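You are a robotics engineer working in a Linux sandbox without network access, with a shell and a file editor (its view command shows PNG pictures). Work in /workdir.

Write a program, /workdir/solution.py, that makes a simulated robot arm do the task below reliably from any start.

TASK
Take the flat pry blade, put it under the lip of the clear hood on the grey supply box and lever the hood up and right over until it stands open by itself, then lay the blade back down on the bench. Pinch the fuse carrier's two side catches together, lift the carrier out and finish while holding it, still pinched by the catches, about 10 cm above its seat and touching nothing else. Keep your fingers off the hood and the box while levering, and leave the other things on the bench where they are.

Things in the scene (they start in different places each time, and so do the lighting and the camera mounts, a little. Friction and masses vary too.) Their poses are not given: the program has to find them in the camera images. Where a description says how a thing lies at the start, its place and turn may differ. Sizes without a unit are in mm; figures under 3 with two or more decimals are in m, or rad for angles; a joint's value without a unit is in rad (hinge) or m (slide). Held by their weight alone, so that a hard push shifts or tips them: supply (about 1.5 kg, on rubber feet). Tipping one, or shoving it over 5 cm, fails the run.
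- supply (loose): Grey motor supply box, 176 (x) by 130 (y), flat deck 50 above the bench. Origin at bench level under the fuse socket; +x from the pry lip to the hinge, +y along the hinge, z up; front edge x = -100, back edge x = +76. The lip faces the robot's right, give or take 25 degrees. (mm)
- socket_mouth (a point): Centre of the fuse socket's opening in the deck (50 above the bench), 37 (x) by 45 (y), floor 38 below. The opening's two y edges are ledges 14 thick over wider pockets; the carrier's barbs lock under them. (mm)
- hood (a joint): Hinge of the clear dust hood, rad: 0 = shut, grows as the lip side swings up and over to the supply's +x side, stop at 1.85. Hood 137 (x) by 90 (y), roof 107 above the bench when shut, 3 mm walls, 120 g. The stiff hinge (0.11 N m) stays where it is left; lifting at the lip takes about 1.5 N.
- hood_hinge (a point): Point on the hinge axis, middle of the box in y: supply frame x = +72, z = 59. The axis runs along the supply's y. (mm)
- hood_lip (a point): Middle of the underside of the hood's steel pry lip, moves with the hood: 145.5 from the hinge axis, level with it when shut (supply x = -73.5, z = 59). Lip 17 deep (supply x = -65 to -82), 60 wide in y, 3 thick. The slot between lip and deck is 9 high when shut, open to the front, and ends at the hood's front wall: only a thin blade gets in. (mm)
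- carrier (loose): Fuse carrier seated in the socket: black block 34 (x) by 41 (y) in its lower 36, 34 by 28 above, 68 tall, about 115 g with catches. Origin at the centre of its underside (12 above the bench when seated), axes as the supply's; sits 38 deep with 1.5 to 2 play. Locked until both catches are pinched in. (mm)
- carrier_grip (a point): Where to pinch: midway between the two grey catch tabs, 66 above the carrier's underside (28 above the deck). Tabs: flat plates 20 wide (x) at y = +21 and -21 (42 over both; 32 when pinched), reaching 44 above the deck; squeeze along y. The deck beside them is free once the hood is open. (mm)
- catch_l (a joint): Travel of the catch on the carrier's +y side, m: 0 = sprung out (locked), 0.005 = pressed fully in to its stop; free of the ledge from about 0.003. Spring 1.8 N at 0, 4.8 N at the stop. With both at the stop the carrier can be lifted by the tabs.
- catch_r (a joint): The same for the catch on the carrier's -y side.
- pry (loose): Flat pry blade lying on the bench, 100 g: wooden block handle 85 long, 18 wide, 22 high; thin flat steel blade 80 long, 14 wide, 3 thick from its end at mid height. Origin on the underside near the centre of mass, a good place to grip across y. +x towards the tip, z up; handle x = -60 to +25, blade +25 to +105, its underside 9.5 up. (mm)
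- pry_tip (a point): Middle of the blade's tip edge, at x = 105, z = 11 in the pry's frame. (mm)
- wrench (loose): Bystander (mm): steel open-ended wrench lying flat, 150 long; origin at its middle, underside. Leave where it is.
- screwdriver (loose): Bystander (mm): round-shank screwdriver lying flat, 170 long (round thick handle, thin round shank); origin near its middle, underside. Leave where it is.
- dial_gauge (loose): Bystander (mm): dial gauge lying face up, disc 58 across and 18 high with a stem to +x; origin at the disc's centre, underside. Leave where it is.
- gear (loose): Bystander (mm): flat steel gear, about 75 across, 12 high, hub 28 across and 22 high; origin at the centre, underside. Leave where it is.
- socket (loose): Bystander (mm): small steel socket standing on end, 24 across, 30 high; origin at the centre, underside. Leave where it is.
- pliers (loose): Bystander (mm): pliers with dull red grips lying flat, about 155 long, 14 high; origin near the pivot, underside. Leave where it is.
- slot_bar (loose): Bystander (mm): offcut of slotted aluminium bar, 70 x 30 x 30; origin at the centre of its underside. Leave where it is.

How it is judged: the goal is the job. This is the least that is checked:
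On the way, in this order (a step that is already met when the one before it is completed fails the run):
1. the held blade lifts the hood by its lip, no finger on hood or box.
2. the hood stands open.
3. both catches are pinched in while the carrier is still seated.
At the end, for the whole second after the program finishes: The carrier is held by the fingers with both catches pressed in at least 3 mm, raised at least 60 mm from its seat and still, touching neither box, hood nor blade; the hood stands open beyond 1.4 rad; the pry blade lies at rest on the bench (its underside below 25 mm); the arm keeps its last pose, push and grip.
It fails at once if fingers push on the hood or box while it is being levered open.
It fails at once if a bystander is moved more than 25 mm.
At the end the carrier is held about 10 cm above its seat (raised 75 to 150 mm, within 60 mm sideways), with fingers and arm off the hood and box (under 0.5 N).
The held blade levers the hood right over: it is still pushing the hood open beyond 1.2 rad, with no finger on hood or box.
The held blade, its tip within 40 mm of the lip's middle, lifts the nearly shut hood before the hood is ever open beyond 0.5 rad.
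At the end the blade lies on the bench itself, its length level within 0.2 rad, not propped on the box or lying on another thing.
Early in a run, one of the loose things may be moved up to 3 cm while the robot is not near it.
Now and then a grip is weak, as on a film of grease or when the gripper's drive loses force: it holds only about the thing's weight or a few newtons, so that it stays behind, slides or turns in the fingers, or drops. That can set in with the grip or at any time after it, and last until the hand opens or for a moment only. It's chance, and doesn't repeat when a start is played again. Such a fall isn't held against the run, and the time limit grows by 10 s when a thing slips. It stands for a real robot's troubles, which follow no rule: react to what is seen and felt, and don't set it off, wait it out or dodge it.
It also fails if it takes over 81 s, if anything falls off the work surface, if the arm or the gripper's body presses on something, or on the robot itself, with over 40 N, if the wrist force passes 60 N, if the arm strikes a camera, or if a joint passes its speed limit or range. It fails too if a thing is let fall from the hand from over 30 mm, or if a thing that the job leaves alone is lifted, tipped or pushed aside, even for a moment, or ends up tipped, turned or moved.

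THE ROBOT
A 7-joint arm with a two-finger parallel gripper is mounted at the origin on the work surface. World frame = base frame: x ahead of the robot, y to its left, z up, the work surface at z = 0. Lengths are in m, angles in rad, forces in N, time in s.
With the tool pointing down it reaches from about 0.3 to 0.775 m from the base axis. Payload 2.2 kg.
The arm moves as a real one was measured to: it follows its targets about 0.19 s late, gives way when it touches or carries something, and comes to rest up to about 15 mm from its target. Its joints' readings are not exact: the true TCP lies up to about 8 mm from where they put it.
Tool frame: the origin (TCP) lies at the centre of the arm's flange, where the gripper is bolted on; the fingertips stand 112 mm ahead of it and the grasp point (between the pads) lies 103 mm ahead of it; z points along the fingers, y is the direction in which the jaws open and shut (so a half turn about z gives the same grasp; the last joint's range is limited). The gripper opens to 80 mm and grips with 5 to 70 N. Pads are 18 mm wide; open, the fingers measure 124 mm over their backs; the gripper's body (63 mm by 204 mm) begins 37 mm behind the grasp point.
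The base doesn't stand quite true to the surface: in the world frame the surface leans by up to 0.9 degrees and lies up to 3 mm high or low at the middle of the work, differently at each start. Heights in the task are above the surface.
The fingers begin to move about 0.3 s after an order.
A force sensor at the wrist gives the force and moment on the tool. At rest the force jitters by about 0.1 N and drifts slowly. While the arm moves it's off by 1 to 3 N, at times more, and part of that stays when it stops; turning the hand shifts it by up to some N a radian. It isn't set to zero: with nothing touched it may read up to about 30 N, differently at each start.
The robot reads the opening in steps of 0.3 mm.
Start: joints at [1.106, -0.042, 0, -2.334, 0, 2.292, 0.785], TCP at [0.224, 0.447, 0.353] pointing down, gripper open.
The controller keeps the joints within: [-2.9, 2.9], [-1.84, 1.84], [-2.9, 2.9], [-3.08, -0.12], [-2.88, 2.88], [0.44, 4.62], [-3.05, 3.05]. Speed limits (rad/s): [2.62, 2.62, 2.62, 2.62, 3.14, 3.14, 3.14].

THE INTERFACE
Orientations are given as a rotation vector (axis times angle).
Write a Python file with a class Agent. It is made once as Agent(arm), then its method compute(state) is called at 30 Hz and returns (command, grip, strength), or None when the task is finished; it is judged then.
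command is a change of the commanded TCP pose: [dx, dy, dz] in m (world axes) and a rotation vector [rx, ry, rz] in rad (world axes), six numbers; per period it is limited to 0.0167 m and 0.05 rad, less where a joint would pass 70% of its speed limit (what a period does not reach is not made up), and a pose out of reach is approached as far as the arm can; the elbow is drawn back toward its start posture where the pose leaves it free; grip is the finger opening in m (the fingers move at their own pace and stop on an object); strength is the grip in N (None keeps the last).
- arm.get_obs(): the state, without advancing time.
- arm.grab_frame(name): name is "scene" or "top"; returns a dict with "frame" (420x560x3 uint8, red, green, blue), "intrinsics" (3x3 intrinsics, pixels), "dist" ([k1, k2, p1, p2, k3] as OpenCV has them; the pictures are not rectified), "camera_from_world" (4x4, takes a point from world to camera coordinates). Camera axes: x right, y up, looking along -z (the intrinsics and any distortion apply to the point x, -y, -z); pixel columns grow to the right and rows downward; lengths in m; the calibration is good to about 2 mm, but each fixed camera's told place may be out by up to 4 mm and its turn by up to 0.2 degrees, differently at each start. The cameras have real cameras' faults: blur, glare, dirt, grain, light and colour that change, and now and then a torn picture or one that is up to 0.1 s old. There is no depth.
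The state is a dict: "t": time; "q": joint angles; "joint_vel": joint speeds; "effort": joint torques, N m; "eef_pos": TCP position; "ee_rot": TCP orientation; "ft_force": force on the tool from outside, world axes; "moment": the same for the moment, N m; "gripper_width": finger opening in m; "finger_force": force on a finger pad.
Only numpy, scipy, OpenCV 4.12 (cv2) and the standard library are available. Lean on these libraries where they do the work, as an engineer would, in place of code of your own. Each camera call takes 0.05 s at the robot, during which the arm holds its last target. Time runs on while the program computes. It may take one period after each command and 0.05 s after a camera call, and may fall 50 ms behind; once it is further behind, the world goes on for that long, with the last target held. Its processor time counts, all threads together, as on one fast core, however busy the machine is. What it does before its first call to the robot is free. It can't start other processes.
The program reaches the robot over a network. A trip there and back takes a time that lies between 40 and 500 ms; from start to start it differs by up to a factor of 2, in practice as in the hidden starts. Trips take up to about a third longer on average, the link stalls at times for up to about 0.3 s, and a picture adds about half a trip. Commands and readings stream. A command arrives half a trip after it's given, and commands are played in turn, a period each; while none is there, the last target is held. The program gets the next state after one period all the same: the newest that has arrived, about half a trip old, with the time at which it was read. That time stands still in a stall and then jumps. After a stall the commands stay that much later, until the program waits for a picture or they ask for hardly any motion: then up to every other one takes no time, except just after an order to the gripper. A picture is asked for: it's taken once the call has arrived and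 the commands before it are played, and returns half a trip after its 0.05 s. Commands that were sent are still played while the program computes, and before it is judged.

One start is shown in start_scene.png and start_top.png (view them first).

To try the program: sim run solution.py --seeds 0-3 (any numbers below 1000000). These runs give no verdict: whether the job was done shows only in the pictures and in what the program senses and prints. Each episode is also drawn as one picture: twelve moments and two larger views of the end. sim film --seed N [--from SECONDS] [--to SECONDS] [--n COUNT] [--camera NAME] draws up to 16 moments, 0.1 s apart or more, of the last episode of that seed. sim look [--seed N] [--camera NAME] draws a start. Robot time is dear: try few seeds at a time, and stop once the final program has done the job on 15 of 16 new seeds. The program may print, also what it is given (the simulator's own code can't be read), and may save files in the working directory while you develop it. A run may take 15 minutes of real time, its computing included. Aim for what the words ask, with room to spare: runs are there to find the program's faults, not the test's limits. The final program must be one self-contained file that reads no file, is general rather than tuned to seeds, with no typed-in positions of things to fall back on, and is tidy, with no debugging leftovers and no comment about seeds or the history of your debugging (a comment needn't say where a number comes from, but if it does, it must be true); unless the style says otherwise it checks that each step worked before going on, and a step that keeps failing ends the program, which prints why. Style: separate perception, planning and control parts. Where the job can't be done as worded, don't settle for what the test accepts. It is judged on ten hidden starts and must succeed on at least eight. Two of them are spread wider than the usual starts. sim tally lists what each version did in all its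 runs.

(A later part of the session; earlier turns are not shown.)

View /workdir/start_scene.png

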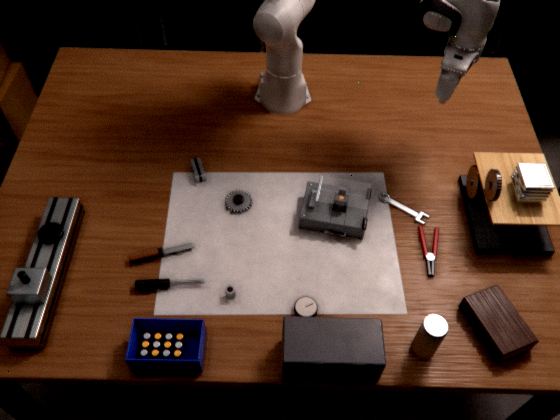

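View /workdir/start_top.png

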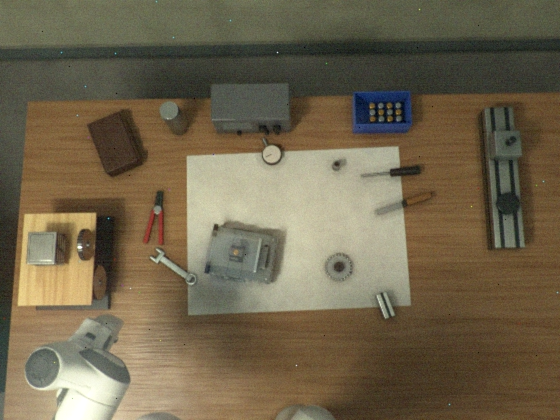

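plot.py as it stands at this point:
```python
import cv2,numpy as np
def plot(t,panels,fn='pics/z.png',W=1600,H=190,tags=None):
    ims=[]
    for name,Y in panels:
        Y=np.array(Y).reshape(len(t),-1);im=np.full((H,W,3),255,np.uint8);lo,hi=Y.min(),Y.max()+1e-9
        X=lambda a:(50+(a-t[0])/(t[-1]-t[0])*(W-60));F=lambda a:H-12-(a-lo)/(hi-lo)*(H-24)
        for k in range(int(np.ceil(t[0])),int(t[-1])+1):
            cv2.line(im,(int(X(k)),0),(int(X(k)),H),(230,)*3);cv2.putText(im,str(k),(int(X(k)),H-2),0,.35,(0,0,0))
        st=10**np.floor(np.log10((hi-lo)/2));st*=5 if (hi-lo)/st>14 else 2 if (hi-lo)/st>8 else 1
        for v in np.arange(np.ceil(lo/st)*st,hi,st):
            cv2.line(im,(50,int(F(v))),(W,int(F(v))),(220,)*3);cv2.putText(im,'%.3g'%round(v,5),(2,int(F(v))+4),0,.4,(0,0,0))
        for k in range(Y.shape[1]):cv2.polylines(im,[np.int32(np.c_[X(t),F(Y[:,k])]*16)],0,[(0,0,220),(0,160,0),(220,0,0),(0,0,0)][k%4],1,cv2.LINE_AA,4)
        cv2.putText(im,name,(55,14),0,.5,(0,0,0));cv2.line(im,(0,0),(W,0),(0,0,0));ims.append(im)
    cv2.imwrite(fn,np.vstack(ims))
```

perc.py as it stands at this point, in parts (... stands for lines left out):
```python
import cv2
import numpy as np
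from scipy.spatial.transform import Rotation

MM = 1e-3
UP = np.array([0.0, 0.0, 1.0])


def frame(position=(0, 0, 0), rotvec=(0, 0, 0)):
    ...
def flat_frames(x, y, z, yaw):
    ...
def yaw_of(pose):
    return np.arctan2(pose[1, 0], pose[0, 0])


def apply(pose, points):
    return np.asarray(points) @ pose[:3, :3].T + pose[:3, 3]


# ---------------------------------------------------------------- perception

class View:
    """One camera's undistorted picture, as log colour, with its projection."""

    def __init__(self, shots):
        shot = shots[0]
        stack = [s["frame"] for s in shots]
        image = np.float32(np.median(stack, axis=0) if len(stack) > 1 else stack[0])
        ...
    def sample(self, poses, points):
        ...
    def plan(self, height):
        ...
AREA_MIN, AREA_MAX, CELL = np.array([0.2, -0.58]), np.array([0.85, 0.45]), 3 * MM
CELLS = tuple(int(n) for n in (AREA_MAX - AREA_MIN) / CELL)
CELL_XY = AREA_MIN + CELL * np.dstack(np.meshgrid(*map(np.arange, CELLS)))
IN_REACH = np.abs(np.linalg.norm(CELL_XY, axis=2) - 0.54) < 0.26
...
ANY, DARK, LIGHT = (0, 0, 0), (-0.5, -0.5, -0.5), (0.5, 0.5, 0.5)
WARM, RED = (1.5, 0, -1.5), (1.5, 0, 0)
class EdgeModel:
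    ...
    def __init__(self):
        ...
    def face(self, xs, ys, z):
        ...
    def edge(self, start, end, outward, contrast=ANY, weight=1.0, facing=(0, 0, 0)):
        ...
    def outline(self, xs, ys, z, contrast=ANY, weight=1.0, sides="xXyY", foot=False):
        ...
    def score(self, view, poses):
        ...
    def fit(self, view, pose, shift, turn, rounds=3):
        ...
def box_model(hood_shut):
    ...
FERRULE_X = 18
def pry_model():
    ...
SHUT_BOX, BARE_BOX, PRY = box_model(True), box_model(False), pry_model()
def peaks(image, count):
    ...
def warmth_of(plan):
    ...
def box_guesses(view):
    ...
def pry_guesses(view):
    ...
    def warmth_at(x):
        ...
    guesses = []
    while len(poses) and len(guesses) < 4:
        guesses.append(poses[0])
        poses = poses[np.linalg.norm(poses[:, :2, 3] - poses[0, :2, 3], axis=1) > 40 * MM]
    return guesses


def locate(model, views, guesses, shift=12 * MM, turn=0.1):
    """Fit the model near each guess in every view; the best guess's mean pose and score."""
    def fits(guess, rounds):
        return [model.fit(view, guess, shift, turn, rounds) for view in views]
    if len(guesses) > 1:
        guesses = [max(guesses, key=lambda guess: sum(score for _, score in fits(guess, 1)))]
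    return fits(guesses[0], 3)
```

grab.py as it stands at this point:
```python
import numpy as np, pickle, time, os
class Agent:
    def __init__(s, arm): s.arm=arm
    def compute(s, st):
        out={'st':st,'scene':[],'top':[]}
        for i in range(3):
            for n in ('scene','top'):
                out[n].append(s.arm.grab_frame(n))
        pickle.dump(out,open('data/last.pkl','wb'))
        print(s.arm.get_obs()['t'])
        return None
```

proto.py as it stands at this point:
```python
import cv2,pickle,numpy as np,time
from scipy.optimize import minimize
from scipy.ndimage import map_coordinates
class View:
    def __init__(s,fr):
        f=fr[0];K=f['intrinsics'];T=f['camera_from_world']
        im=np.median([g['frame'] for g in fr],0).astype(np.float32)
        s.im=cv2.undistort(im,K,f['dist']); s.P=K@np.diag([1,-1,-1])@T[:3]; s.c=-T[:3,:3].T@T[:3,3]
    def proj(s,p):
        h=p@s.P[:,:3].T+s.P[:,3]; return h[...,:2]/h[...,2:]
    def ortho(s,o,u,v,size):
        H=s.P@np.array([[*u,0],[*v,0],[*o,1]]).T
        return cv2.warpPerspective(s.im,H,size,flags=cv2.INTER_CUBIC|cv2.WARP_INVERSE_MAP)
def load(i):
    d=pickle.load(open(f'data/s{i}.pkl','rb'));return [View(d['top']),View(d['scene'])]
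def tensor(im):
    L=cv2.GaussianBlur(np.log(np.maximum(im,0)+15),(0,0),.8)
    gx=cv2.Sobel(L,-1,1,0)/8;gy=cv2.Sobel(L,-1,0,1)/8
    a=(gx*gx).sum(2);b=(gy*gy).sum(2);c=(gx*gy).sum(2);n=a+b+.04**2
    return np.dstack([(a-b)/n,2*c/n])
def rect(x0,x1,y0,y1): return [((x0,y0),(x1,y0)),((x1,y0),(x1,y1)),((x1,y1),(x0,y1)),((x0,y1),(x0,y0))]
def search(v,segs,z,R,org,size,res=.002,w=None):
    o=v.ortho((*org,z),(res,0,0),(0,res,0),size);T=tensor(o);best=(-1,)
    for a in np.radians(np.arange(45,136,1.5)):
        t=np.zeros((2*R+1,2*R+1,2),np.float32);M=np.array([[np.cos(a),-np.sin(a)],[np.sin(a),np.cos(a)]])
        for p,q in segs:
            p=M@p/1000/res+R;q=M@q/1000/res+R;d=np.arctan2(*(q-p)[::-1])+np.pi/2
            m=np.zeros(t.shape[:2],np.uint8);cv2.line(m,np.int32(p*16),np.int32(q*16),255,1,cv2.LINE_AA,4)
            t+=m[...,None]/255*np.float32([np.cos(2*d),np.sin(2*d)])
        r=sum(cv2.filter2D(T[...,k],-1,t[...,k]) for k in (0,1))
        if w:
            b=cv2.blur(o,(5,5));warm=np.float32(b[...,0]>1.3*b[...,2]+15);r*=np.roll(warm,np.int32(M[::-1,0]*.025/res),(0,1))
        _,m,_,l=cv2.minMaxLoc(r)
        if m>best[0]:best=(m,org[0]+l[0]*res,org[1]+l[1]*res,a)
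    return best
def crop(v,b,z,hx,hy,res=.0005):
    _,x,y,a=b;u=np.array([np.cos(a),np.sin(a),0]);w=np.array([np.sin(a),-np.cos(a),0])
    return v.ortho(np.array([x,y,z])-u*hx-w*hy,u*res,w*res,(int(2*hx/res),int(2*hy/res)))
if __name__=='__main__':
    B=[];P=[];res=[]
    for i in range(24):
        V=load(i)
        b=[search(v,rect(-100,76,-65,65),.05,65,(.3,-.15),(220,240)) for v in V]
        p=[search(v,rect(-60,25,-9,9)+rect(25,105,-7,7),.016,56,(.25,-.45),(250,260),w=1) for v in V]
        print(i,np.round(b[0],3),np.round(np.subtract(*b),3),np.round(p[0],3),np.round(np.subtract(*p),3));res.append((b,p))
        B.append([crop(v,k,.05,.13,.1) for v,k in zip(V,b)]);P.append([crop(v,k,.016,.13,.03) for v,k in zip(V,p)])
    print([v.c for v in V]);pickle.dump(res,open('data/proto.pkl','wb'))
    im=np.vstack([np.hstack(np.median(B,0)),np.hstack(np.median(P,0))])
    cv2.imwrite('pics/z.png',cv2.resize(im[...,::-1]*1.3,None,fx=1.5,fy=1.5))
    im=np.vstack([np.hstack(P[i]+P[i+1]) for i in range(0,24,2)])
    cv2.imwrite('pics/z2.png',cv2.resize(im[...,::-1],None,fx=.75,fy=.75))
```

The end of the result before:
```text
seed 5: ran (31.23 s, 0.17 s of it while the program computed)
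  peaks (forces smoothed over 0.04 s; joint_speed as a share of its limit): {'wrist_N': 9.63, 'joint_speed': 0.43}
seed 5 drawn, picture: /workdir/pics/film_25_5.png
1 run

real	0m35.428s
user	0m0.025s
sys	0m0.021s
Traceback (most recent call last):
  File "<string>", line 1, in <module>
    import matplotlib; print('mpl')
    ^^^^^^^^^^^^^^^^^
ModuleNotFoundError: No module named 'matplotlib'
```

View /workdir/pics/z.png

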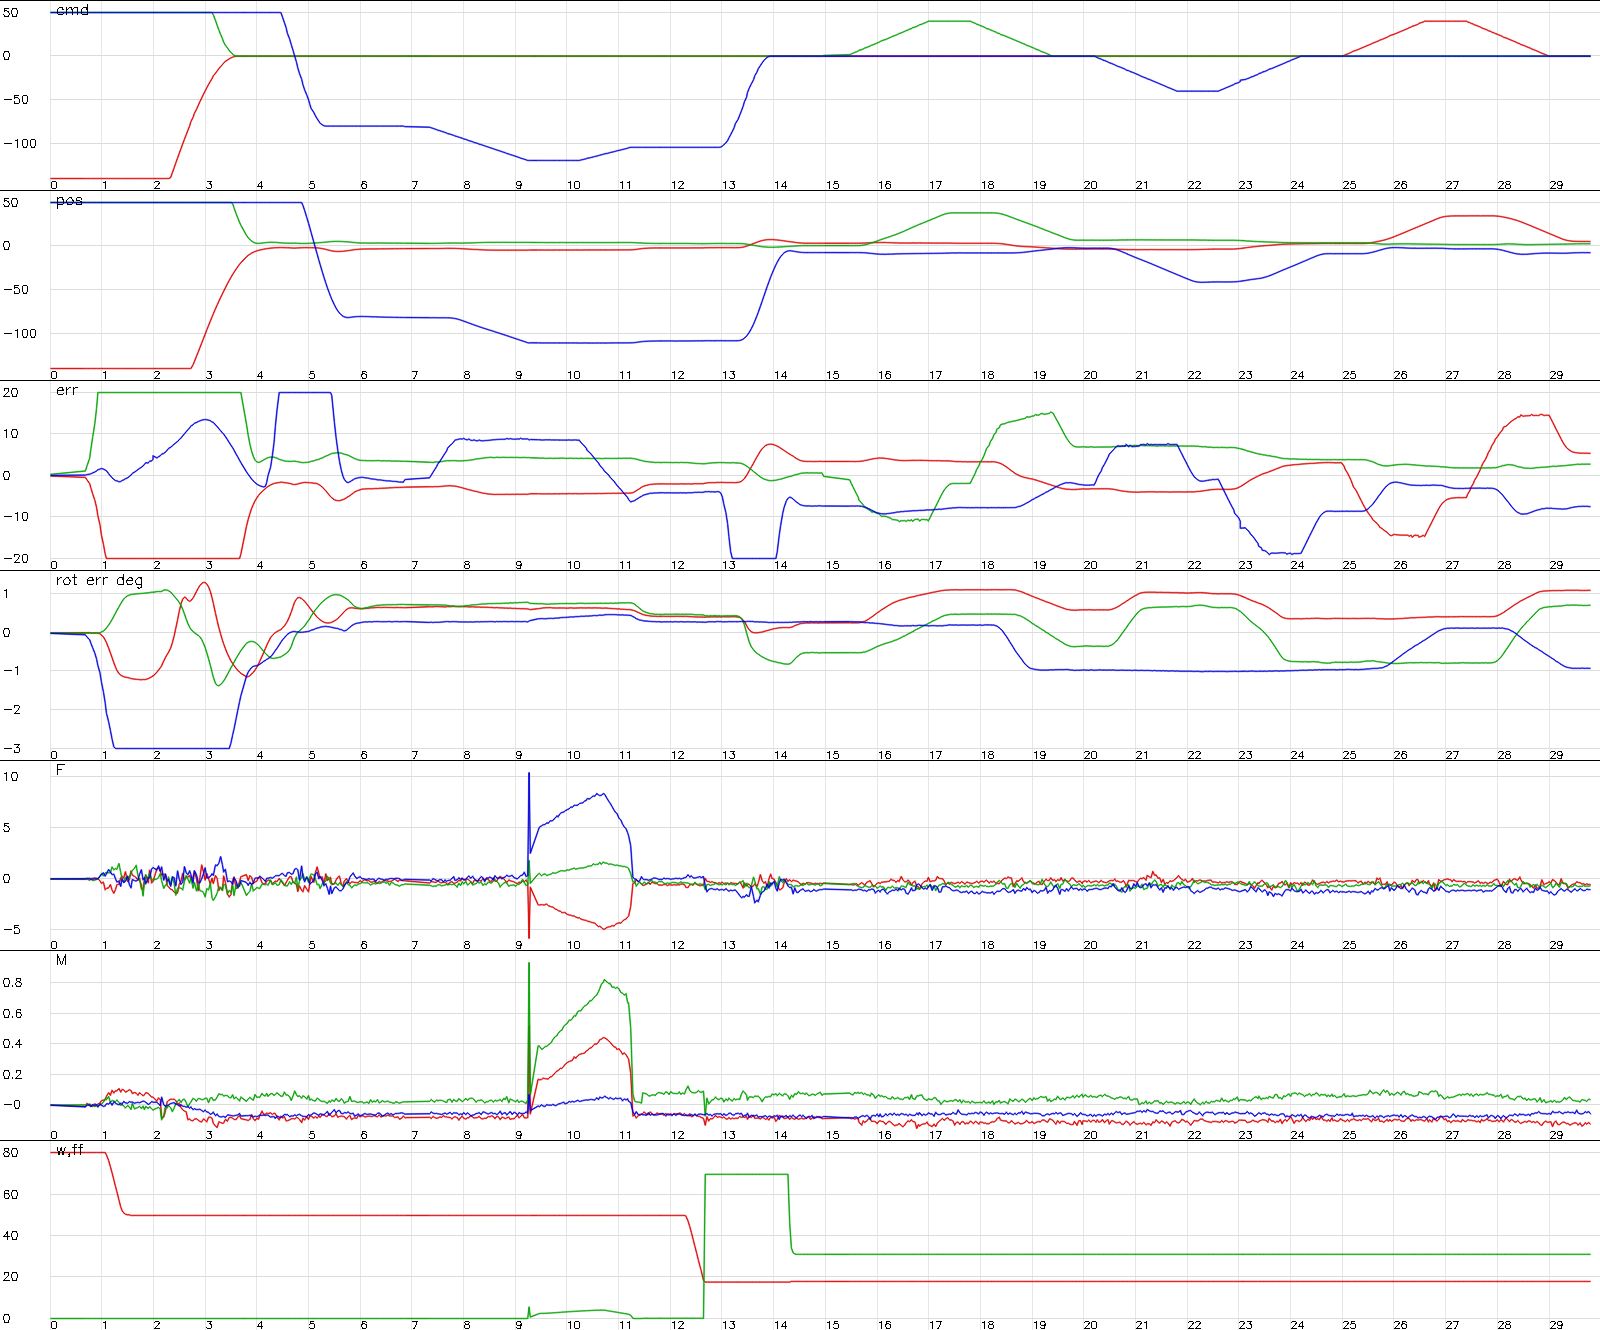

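```bash
cd /workdir; python3 - <<'E'
s=open('perc.py').read()
s=s[:s.index('def locate')]
open('p1.py','w').write(s)
E
cat > p2.py <<'E'
class Track:
    """A level thing's pose, fused from the cameras, and each camera's offset from that pose."""

    TRUST = {"top": 0.6, "scene": 0.4}

    def __init__(self, model, views, guesses):
        def rough_score(guess):
            return sum(model.fit(view, guess, 18 * MM, 0.1, 1)[1] for view in views.values())

        guess = max(guesses, key=rough_score)
        fits = {name: model.fit(view, guess, 18 * MM, 0.1) for name, view in views.items()}
        self.model = model
        self.pose = self.blend(guess, fits)
        self.offsets = {name: frame((pose - self.pose)[:3, 3]) for name, (pose, _) in fits.items()}
        self.scores = {name: score for name, (_, score) in fits.items()}
        self.score = np.mean(list(self.scores.values()))

    def blend(self, near, fits):
        weights = [self.TRUST[name] * max(score, 0.01) for name, (_, score) in fits.items()]
        local = [np.linalg.inv(near) @ pose for pose, _ in fits.values()]
        return near @ flat_frames(*np.average([[*p[:3, 3], yaw_of(p)] for p in local], 0, weights))[0]

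    def follow(self, views):
        """Look for the thing near its last pose and keep up with it; False if it is not seen."""
        fits = {}
        for name, view in views.items():
            pose, score = self.model.fit(view, self.offsets[name] @ self.pose, 36 * MM, 0.2)
            if score > 0.75 * self.scores[name]:
                fits[name] = np.linalg.inv(self.offsets[name]) @ pose, score
        if fits:
            pose = self.blend(self.pose, fits)
            change = np.linalg.inv(self.pose) @ pose
            if np.linalg.norm(change[:3, 3]) > 2 * MM or abs(yaw_of(change)) > 0.05:
                self.pose = pose
        return bool(fits)


def hood_angle(views, box):
    return 1.75


E
cat > p3.py <<'E'
# ------------------------------------------------------------------ planning
# A hand pose is (x, y, z, yaw, pitch) of the grasp point. At zero pitch the fingers point down;
# the hand's x axis runs along a held blade, and the jaws move along its y axis.

HAND_TO_FLANGE = frame((0, 0, 103 * MM), (np.pi, 0, 0))
FINGERTIP = 9 * MM                  # below the grasp point
PRY_GRIP = np.array([2, 0, 11]) * MM
PRY_TIP = np.array([105, 0, 11]) * MM
HANDLE_WIDTH, PINCHED_WIDTH = 18 * MM, 32 * MM
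BLADE_HALF_THICKNESS = 1.5 * MM
DECK_Z, WALL_X, LANDING_X = 50 * MM, -65 * MM, -90 * MM
HINGE = np.array([72, 0, 59]) * MM
LEVER_RADIUS = 142 * MM             # of the tip about the hinge; the lip spans 137 to 154
ENTRY_PITCH, FINAL_PITCH = 0.09, 0.42
HOOD_GOAL, HOOD_OPEN = 1.78, 1.55
TRAVEL_Z = 150 * MM
CARRIER_LIFT = 105 * MM


def hand_frame(hand):
    return frame(hand[:3], (0, 0, hand[3])) @ frame(rotvec=(0, hand[4], 0))


def hand_at(position, yaw, pitch=0.0):
    """Hand pose, with the yaw unwound so that the last joint stays within half a turn of zero."""
    neutral = np.arctan2(position[1], position[0]) + np.pi / 4
    return np.array([*position, neutral + (yaw - neutral + np.pi) % (2 * np.pi) - np.pi, pitch])


def shifted(hand, shift):
    return hand + np.array([*shift, 0, 0])


def at_height(hand, z):
    return shifted(hand, UP * (z - hand[2]))


def hand_for_tip(box, tip_in_hand, tip, pitch):
    """Hand pose that puts the blade's tip at a point of the box's frame, aimed at the hinge."""
    turn = hand_frame([0, 0, 0, yaw_of(box), pitch])
    return hand_at(apply(box, tip) - apply(turn, tip_in_hand), yaw_of(box), pitch)


def hand_on_arc(box, tip_in_hand, angle, radius=LEVER_RADIUS):
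    """Hand pose with the tip under the lip at a hood angle.

    The blade tilts as the hood rises, which keeps the fingers well outside the hood's sweep.
    """
    tip = HINGE + radius * np.array([-np.cos(angle), 0, np.sin(angle)])
    return hand_for_tip(box, tip_in_hand, tip, np.interp(angle, (0, HOOD_GOAL), (ENTRY_PITCH, FINAL_PITCH)))


def timed(path, speed, acceleration=0.7):
    """One hand pose per period along a polyline, with its ends and corners smoothed."""
    path = np.array(path)
    lengths = np.linalg.norm(np.diff(path, axis=0) * [1, 1, 1, 0.3, 0.4], axis=1)
    times = np.concatenate([[0], np.cumsum(lengths + 1e-9)]) / speed
    window = 2 * int(max(speed / acceleration, 0.2) / PERIOD / 2) + 1
    ticks = np.arange(-(window // 2), times[-1] / PERIOD + window // 2 + 1) * PERIOD
    poses = np.column_stack([np.interp(ticks, times, column) for column in path.T])
    return uniform_filter1d(poses, window, axis=0, mode="nearest")


# ------------------------------------------------------------------- control

class StepFailed(Exception):
    """A step's check did not pass; the message says what was found."""


class Controller:
    """Motion primitives, written as generators that yield one command per period."""

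    LAG = slice(8, 14)              # periods by which a reading trails its command
    TRIM_GAIN = 1.6                 # 1/s
    TRIM_LIMIT = np.array([20 * MM] * 3 + [0.04] * 3)

    def __init__(self, state):
        self.commanded = frame(state["eef_pos"], state["ee_rot"])
        self.forces = deque(maxlen=24)
        self.time = -1.0
        self.read(state)
        self.target = hand_at(self.position, yaw_of(self.pose))
        self.history = deque([self.target] * self.LAG.stop, maxlen=self.LAG.stop)
        self.trim = np.zeros(6)
        self.opening, self.strength = 80 * MM, 70.0

    def read(self, state):
        self.fresh = state["t"] > self.time
        self.time = state["t"]
        self.pose = frame(state["eef_pos"], state["ee_rot"]) @ np.linalg.inv(HAND_TO_FLANGE)
        self.position = self.pose[:3, 3]
        self.width = state["gripper_width"]
        self.finger_force = state["finger_force"]
        if self.fresh:
            self.forces.append(state["ft_force"])

    def force(self, samples=6):
        return np.mean(list(self.forces)[-samples:], axis=0)

    def command(self, target, trim=True):
        """Command for one period; a slow integral trim takes out the arm's sag and friction."""
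        self.target = target
        self.history.appendleft(target)
        due = np.array(self.history)[self.LAG]
        if trim and self.fresh and np.linalg.norm(due[0, :3] - due[-1, :3]) < 25 * MM:
            wanted = hand_frame(due[np.linalg.norm(due[:, :3] - self.position, axis=1).argmin()])
            error = np.clip(pose_change(self.pose, wanted), -0.4 * self.TRIM_LIMIT, 0.4 * self.TRIM_LIMIT)
            self.trim = np.clip(self.trim + self.TRIM_GAIN * PERIOD * error, -self.TRIM_LIMIT, self.TRIM_LIMIT)
        step = pose_change(self.commanded, changed(hand_frame(target), self.trim) @ HAND_TO_FLANGE)
        step /= max(1.0, np.linalg.norm(step[:3]) / 0.016, np.linalg.norm(step[3:]) / 0.048)
        self.commanded = changed(self.commanded, step)
        return step, self.opening, self.strength

    def hold(self, seconds, trim=True):
        for _ in range(round(seconds / PERIOD)):
            yield self.command(self.target, trim)

    def settle(self, tolerance=2 * MM, timeout=1.5):
        yield from self.hold(0.3)
        for _ in range(round(timeout / PERIOD)):
            if np.linalg.norm(self.position - self.target[:3]) < tolerance:
                return
            yield self.command(self.target)

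    def move(self, *path, speed=0.35, force_limit=15.0, check=None):
        """Follow a path; stop and fail if something is in the way or `check` raises."""
        free = self.force()
        for target in timed([self.target, *path], speed):
            yield self.command(target)
            if check:
                check()
            if np.linalg.norm(self.force(3) - free) > force_limit:
                self.target = self.history[-1]
                yield from self.hold(0.5, trim=False)
                raise StepFailed("the hand met an obstacle")

    def touch(self, direction, distance, speed=0.018, threshold=1.8, press=0.0):
        """Creep along a direction until a contact is felt, and rest there; False without one.

        With `press`, the hand keeps bearing down with that force on what it already touches.
        """
        free = self.force()
        end = self.position @ direction + distance
        for _ in range(round((distance / speed + 2) / PERIOD)):
            recent = np.median(list(self.forces)[-18:-4], axis=0)
            if min((f - self.force(1)) @ direction for f in (free, recent)) > threshold:
                lead = (self.target[:3] - self.position) @ direction
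                self.target = shifted(self.target, -direction * lead)
                yield from self.hold(0.45, trim=False)
                return True
            if self.position @ direction > end:
                break
            yield self.command(shifted(self.target, direction * speed * PERIOD * self.fresh), not press)
        return False

    def grip(self, opening, strength, comply=None):
        """Order the fingers and wait until they have stopped."""
        self.opening, self.strength = opening, strength
        yield from self.hold(0.6, trim=False)
        widths = deque([np.inf], maxlen=5)
        for _ in range(round(1.5 / PERIOD)):
            if self.fresh:
                widths.append(self.width)
            if np.ptp(widths) < 0.5 * MM:
                return
            yield self.command(self.target, trim=False)

    def give_way(self, free, seconds, rise=0.0, pull_limit=np.inf):
        """Rise by `rise` while yielding sideways to contact forces; False if the pull is too hard."""
        for _ in range(round(seconds / PERIOD)):
            load = self.force(3) - free
            if -load[2] > pull_limit:
                return False
            velocity = 2.5 * MM * (load - np.clip(load, -0.5, 0.5))
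            velocity[2] = rise / seconds
            yield self.command(shifted(self.target, velocity * PERIOD), trim=False)
        return True


# ---------------------------------------------------------------------- task

class Job:
    """The steps of the task, each checked, and tried again if its check fails."""

    ATTEMPTS = 4

    def __init__(self, arm, control):
        self.arm, self.control = arm, control
        self.box = self.pry = None      # tracks, as the cameras see them
        self.felt_box = None            # the box's pose as the blade's tip felt it
        self.bench_z = 0.0              # the bench's height as the fingertips felt it
        self.tip_in_hand = None
        self.rest = None                # hand pose at which the blade was picked up

    def run(self):
        self.survey()
        yield from self.take_blade()
        yield from self.feel_wall()
        yield from self.enter_slot()
        yield from self.lever(-0.05)
        yield from self.lay_blade_down()
        yield from self.take_carrier()

    def look(self, names=("top", "scene")):
        return {name: View([self.arm.grab_frame(name)]) for name in names}

    def survey(self):
        views = self.look()
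        self.box = Track(SHUT_BOX, views, [g for view in views.values() for g in box_guesses(view)])
        self.pry = Track(PRY, views, [g for view in views.values() for g in pry_guesses(view)])

    def tip(self):
        """The blade's tip in the frame of the felt box."""
        return apply(np.linalg.inv(self.felt_box) @ self.control.pose, self.tip_in_hand)

    def check_blade(self):
        if abs(self.control.width - HANDLE_WIDTH) > 2 * MM:
            raise StepFailed("the blade's handle is not between the fingers")

    def take_blade(self):
        control = self.control
        control.opening = 48 * MM
        hand = hand_at(apply(self.pry.pose, PRY_GRIP), yaw_of(self.pry.pose))
        lookout = shifted(at_height(hand, 125 * MM), (-45 * MM, 0, 0))
        yield from control.move(at_height(lookout, max(control.target[2] - 0.05, TRAVEL_Z)), lookout, speed=0.4)
        yield from control.hold(0.2)
        print('pry', self.pry.pose[:2,3], self.pry.follow(self.look(["scene"])), self.pry.pose[:2,3])
        hand = hand_at(apply(self.pry.pose, PRY_GRIP), yaw_of(self.pry.pose))
        yield from control.move(at_height(hand, 80 * MM), at_height(hand, 45 * MM), speed=0.14)
        yield from control.settle(3 * MM)
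        if not (yield from control.touch(-UP, 55 * MM, 0.028, 3.0)):
            raise StepFailed("the fingers did not reach the bench")
        self.bench_z = control.position[2] - FINGERTIP
        yield from control.move(shifted(control.target, 4 * MM * UP), speed=0.03)
        yield from control.grip(0.0, 70.0)
        self.check_blade()
        self.rest = np.array([*control.position, *control.target[3:]])
        tip = apply(control.pose, PRY_TIP - PRY_GRIP)
        tip[2] = self.bench_z + PRY_TIP[2]
        self.tip_in_hand = apply(np.linalg.inv(control.pose), tip)
        print('bench', self.bench_z, self.tip_in_hand, control.time)
        yield from control.move(at_height(self.rest, 120 * MM), speed=0.2, check=self.check_blade)

    def feel_wall(self):
        control = self.control

        def hand(x, z):
            return hand_for_tip(frame(self.bench_z * UP) @ self.box.pose, self.tip_in_hand, (x, 0, z), ENTRY_PITCH)

        yield from control.move(hand(-120 * MM, 110 * MM), speed=0.3, check=self.check_blade)
        print('box', self.box.pose[:2,3], self.box.follow(self.look(["scene"])), self.box.pose[:2,3])
        self.felt_box = frame(self.bench_z * UP) @ self.box.pose
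        yield from control.move(hand(-105 * MM, 80 * MM), hand(-88 * MM, 80 * MM), speed=0.08, force_limit=6)
        yield from control.settle(3 * MM)
        if not (yield from control.touch(self.felt_box[:3, 0], 40 * MM)):
            raise StepFailed("the blade did not meet the hood's front wall")
        print('wall', self.tip(), control.time)
        self.felt_box = self.felt_box @ frame((self.tip()[0] - WALL_X, 0, 0))

    def enter_slot(self):
        control = self.control
        yield from control.move(hand_for_tip(self.felt_box, self.tip_in_hand, (LANDING_X, 0, 72 * MM), ENTRY_PITCH), speed=0.06)
        yield from control.settle()
        if not (yield from control.touch(-UP, 36 * MM, 0.015, 1.5)):
            raise StepFailed("the blade did not meet the deck")
        print('deck', self.tip(), control.time)
        self.felt_box = self.felt_box @ frame((0, 0, self.tip()[2] - BLADE_HALF_THICKNESS - DECK_Z))
        if not (yield from control.touch(self.felt_box[:3, 0], 36 * MM, threshold=2.5, press=1)):
            raise StepFailed("the blade did not reach the end of the slot")
        print('slot', self.tip(), control.time)
        self.felt_box = self.felt_box @ frame((self.tip()[0] - WALL_X, 0, 0))

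    def lever(self, start):
        control = self.control
        arc = [hand_on_arc(self.felt_box, self.tip_in_hand, a) for a in np.linspace(start, HOOD_GOAL, 60)]
        yield from control.move(*arc, speed=0.05, force_limit=10, check=self.check_blade)
        yield from control.hold(0.3)
        print('top', self.tip(), control.time)
        yield from control.move(shifted(control.target, -70 * MM * control.pose[:3, 0]), speed=0.15)
        self.look()

    def lay_blade_down(self):
        control = self.control
        yield from control.move(at_height(self.rest, TRAVEL_Z), shifted(self.rest, 20 * MM * UP), speed=0.3)
        yield from control.settle(3 * MM)
        yield from control.touch(-UP, 35 * MM, 0.025, 4.0)
        print('down', control.position - self.rest[:3])
        yield from control.grip(44 * MM, 40.0)
        yield from control.move(at_height(control.target, TRAVEL_Z), speed=0.25)
        self.look()

    def take_carrier(self):
        control = self.control
        control.opening = 76 * MM
        hand = hand_at((*self.box.pose[:2, 3], self.felt_box[2, 3] + 76 * MM), yaw_of(self.box.pose))
        yield from control.move(at_height(hand, TRAVEL_Z), shifted(hand, 45 * MM * UP), speed=0.3)
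        yield from control.settle(3 * MM)
        yield from control.move(hand, speed=0.05, force_limit=5)
        yield from control.settle()
        free = control.force()
        control.opening, control.strength = 0.0, 8.0
        yield from control.give_way(free, 1.6)
        print('pinch', control.width, control.position - hand[:3])
        control.strength = 40.0
        yield from control.give_way(free, 0.7)
        print('pinch', control.width, control.position - hand[:3])
        seat = control.position[2]
        if not (yield from control.give_way(free, 2.0, 50 * MM, 8.0)):
            raise StepFailed("the carrier is stuck")
        yield from control.move(at_height(control.target, seat + CARRIER_LIFT), speed=0.08)
        yield from control.hold(0.8, trim=False)
        self.look()
        print('end', control.width, control.force() - free, control.position[2] - seat)


class Agent:
    def __init__(self, arm):
        cv2.setNumThreads(1)
        self.control = Controller(arm.get_obs())
        self.steps = Job(arm, self.control).run()

    def compute(self, state):
        self.control.read(state)
        try:
            return next(self.steps, None)
        except StepFailed as failure:
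            print(f"Stopped: {failure}")
            return None
E
python3 - <<'E'
s=open('/workdir/p1.py').read()
s=s.replace("import cv2\nimport numpy as np\n","from collections import deque\n\nimport cv2\nimport numpy as np\nfrom scipy.ndimage import uniform_filter1d\n").replace("MM = 1e-3\n","MM = 1e-3\nPERIOD = 1 / 30\n")
s=s.replace('''

# ---------------------------------------------------------------- perception''','''

def pose_change(start, end):
    """Shift and rotation vector, in world axes, that take one pose to another."""
    turn = Rotation.from_matrix(end[:3, :3] @ start[:3, :3].T)
    return np.concatenate([end[:3, 3] - start[:3, 3], turn.as_rotvec()])


def changed(pose, change):
    result = frame(pose[:3, 3] + change[:3], change[3:])
    result[:3, :3] = result[:3, :3] @ pose[:3, :3]
    return result


# ---------------------------------------------------------------- perception''')
open('/workdir/p1.py','w').write(s)
E
cat > devtail.py <<'E'


import pickle as _pk, os as _os
np.set_printoptions(precision=4,suppress=True)
_Agent=Agent
class _Arm:
    def __init__(s,arm): s.a=arm;s.pics=[]
    def get_obs(s): return s.a.get_obs()
    def grab_frame(s,n):
        f=s.a.grab_frame(n);s.pics.append((s.a.get_obs(),n,f));return f
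class Agent(_Agent):
    def __init__(s,arm):
        s._arm=_Arm(arm);s._log=[];super().__init__(s._arm)
    def compute(s,st):
        r=super().compute(st);g=s.steps;names=[]
        while g is not None and hasattr(g,'gi_code'): names.append(g.gi_code.co_name);g=g.gi_yieldfrom
        s._log.append((st,s.control.target,s.control.pose,s.control.trim,names))
        if r is None:_pk.dump((s._log,s._arm.pics),open('data/last.pkl','wb'))
        return r
E
cat > go.sh <<'E'
cat p1.py p2.py p3.py > solution.py; cat solution.py devtail.py > dev.py
for i in "$@"; do sim run dev.py --seeds $i | grep -v '^1 run'; mv data/last.pkl data/r$i.pkl; done
E
cat > pl.py <<'E'
from plot import *;import pickle,sys
L,_=pickle.load(open(f'data/r{sys.argv[1]}.pkl','rb'))
if len(sys.argv)>2:L=[l for l in L if float(sys.argv[2])<=l[0]['t']<=float(sys.argv[3])]
g=lambda k:np.array([l[0][k] for l in L]);t=g('t');T=np.array([l[1][:3] for l in L]);P=np.array([l[2][:3,3] for l in L])
Td=T[np.maximum(np.arange(len(T))-10,0)];last=None
for l in L:
    if l[4][1:]!=last:last=l[4][1:];print('%.1f'%l[0]['t'],'/'.join(last[-3:]),end='; ')
plot(t,[('pos',(P-np.median(P,0))*1e3),('err',np.clip((P-Td)*1e3,-10,10)),('trim',np.array([l[3][:3] for l in L])*1e3),('F',np.clip(g('ft_force')-g('ft_force')[0],-10,10)),('M',np.clip(g('moment')-g('moment')[0],-1,1)),('w,ff',np.c_[g('gripper_width')*1e3,g('finger_force')])],H=210)
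E
sh go.sh 1; python3 pl.py 1
```

View /workdir/pics/z.png

```text
seed 1: ran (50.69 s, 0.49 s of it while the program computed)
  peaks (forces smoothed over 0.04 s; joint_speed as a share of its limit): {'wrist_N': 11.72, 'joint_speed': 0.54}
  printed:
    pry [ 0.4638 -0.2421] True [ 0.4998 -0.2504]
    bench 0.005296571137503779 [0.103  0.     0.0025] 8.6417
    box [0.6285 0.0554] True [0.6285 0.0554]
    wall [-0.0627  0.0003  0.0802] 15.4667
    deck [-0.0903 -0.0012  0.0486] 19.65
    slot [-0.0659 -0.0056  0.0504] 22.3
    top [0.101  0.0003 0.1986] 29.25
    down [ 0.0015 -0.0007  0.0001]
    pinch 0.030797 [ 0.0038  0.0012 -0.0023]
    pinch 0.027807000000000002 [ 0.0042  0.0011 -0.0011]
    end 0.027807000000000002 [ 0.2728  0.2387 -0.9128] 0.10229738608936917
seed 1 drawn, picture: /workdir/pics/film_26_1.png
0.0 take_blade/move; 3.2 take_blade/hold; 3.5 take_blade/move; 4.8 take_blade/settle/hold; 5.1 take_blade/settle; 5.4 take_blade/touch; 6.9 take_blade/touch/hold; 7.4 take_blade/move; 7.8 take_blade/grip/hold; 8.4 take_blade/grip; 8.6 take_blade/move; 9.5 feel_wall/move; 11.8 feel_wall/settle/hold; 12.1 feel_wall/settle; 13.2 feel_wall/touch; 15.0 feel_wall/touch/hold; 15.5 enter_slot/move; 16.1 enter_slot/settle/hold; 16.5 enter_slot/settle; 17.0 enter_slot/touch; 19.2 enter_slot/touch/hold; 19.6 enter_slot/touch; 21.8 enter_slot/touch/hold; 22.3 lever/move; 29.0 lever/hold; 29.2 lever/move; 30.0 lay_blade_down/move; 32.5 lay_blade_down/settle/hold; 32.8 lay_blade_down/settle; 33.8 lay_blade_down/touch; 34.9 lay_blade_down/touch/hold; 35.3 lay_blade_down/grip/hold; 35.9 lay_blade_down/grip; 36.2 lay_blade_down/move; 37.1 take_carrier/move; 38.9 take_carrier/settle/hold; 39.4 take_carrier/settle; 40.0 take_carrier/move; 41.2 take_carrier/settle/hold; 41.5 take_carrier/settle; 43.0 take_carrier/give_way; 47.3 take_carrier/move; 48.2 take_carrier/hold; 49.0 ;
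```

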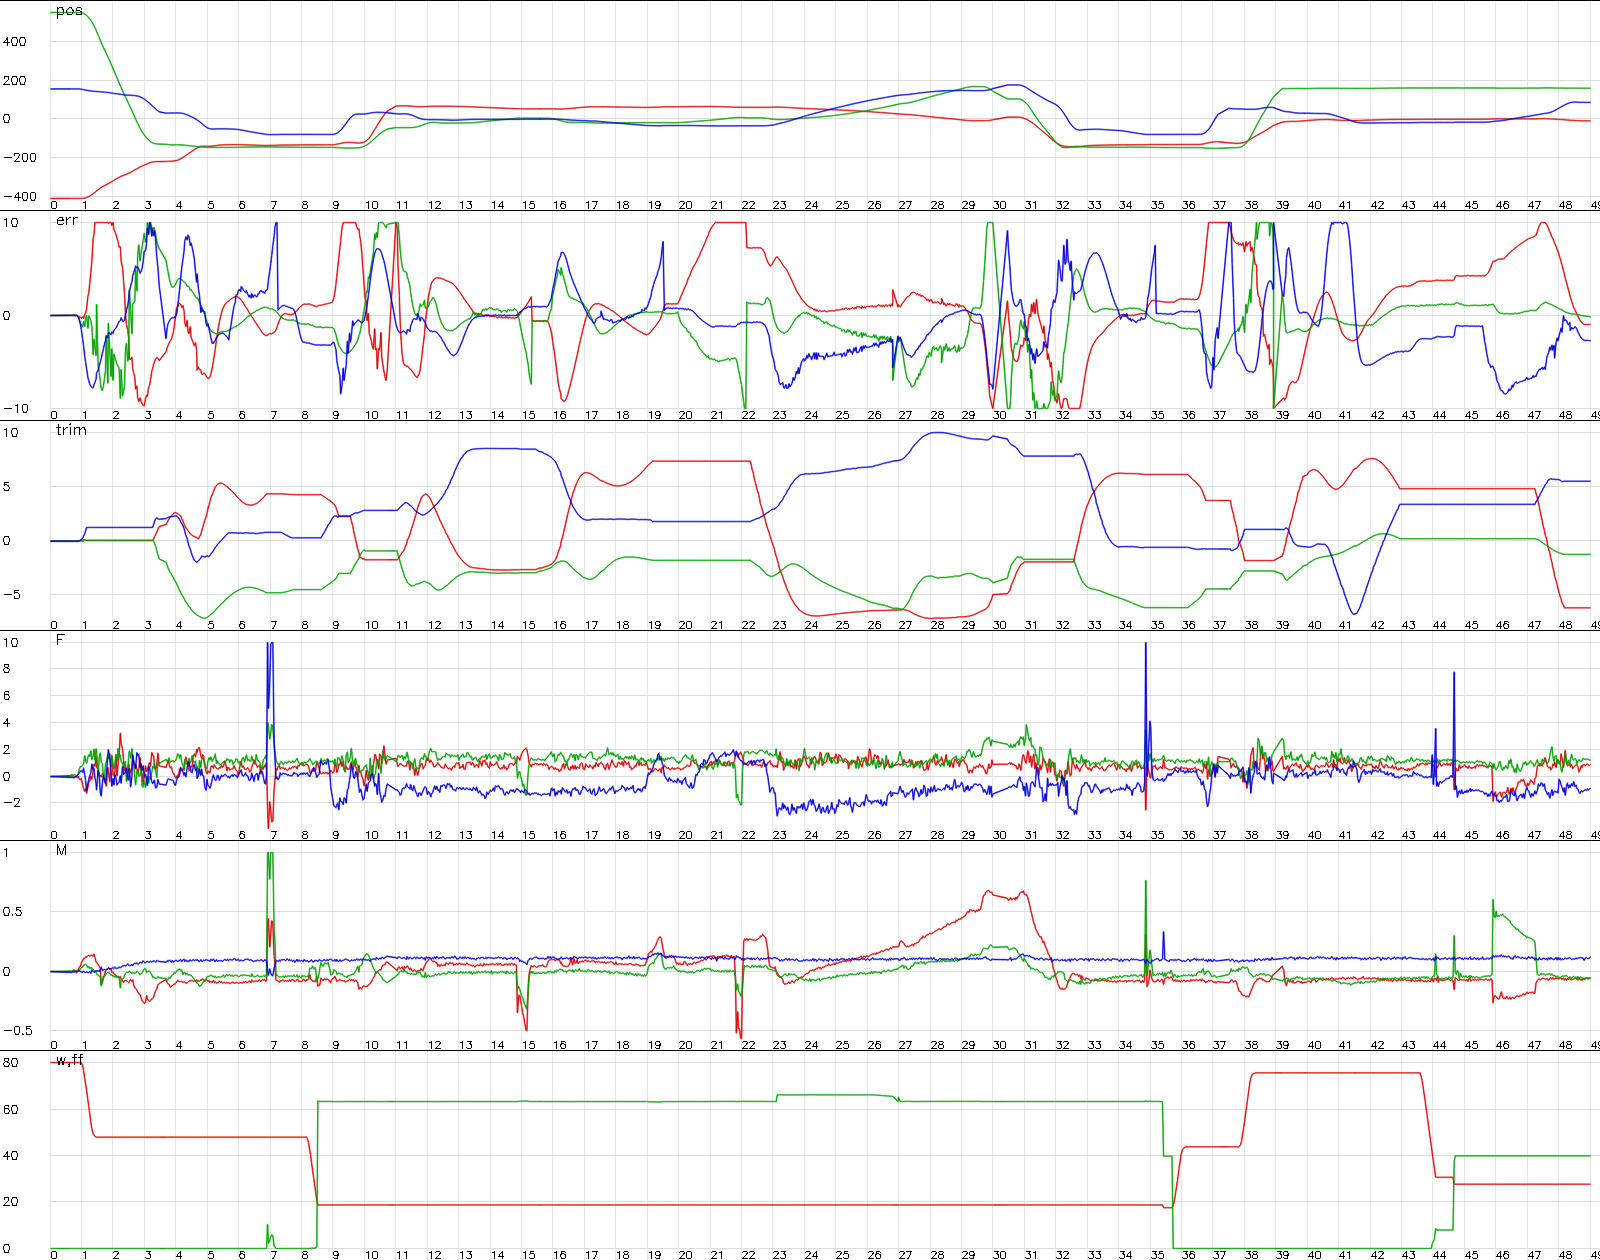

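View /workdir/pics/film_26_1.png

```bash
cd /workdir; cat > pics.py <<'E'
import pickle,sys,cv2,numpy as np
_,P=pickle.load(open(f'data/r{sys.argv[1]}.pkl','rb'));I=[]
if len(sys.argv)>2:P=[p for p in P if float(sys.argv[2])<=p[0]['t']<=float(sys.argv[3])]
for st,n,f in P:
    im=cv2.resize((f['frame'][70:350,90:440] if n=='scene' else f['frame'][90:370,150:500])[...,::-1],None,fx=1.3,fy=1.3,interpolation=cv2.INTER_CUBIC);cv2.putText(im,'%.1f'%st['t'],(5,20),0,.6,(0,255,0),2);I.append(im)
while len(I)%4:I.append(0*I[0])
cv2.imwrite('pics/z2.png',np.vstack([np.hstack(I[i:i+4]) for i in range(0,len(I),4)]))
E
python3 pics.py 1
```

View /workdir/pics/z2.png

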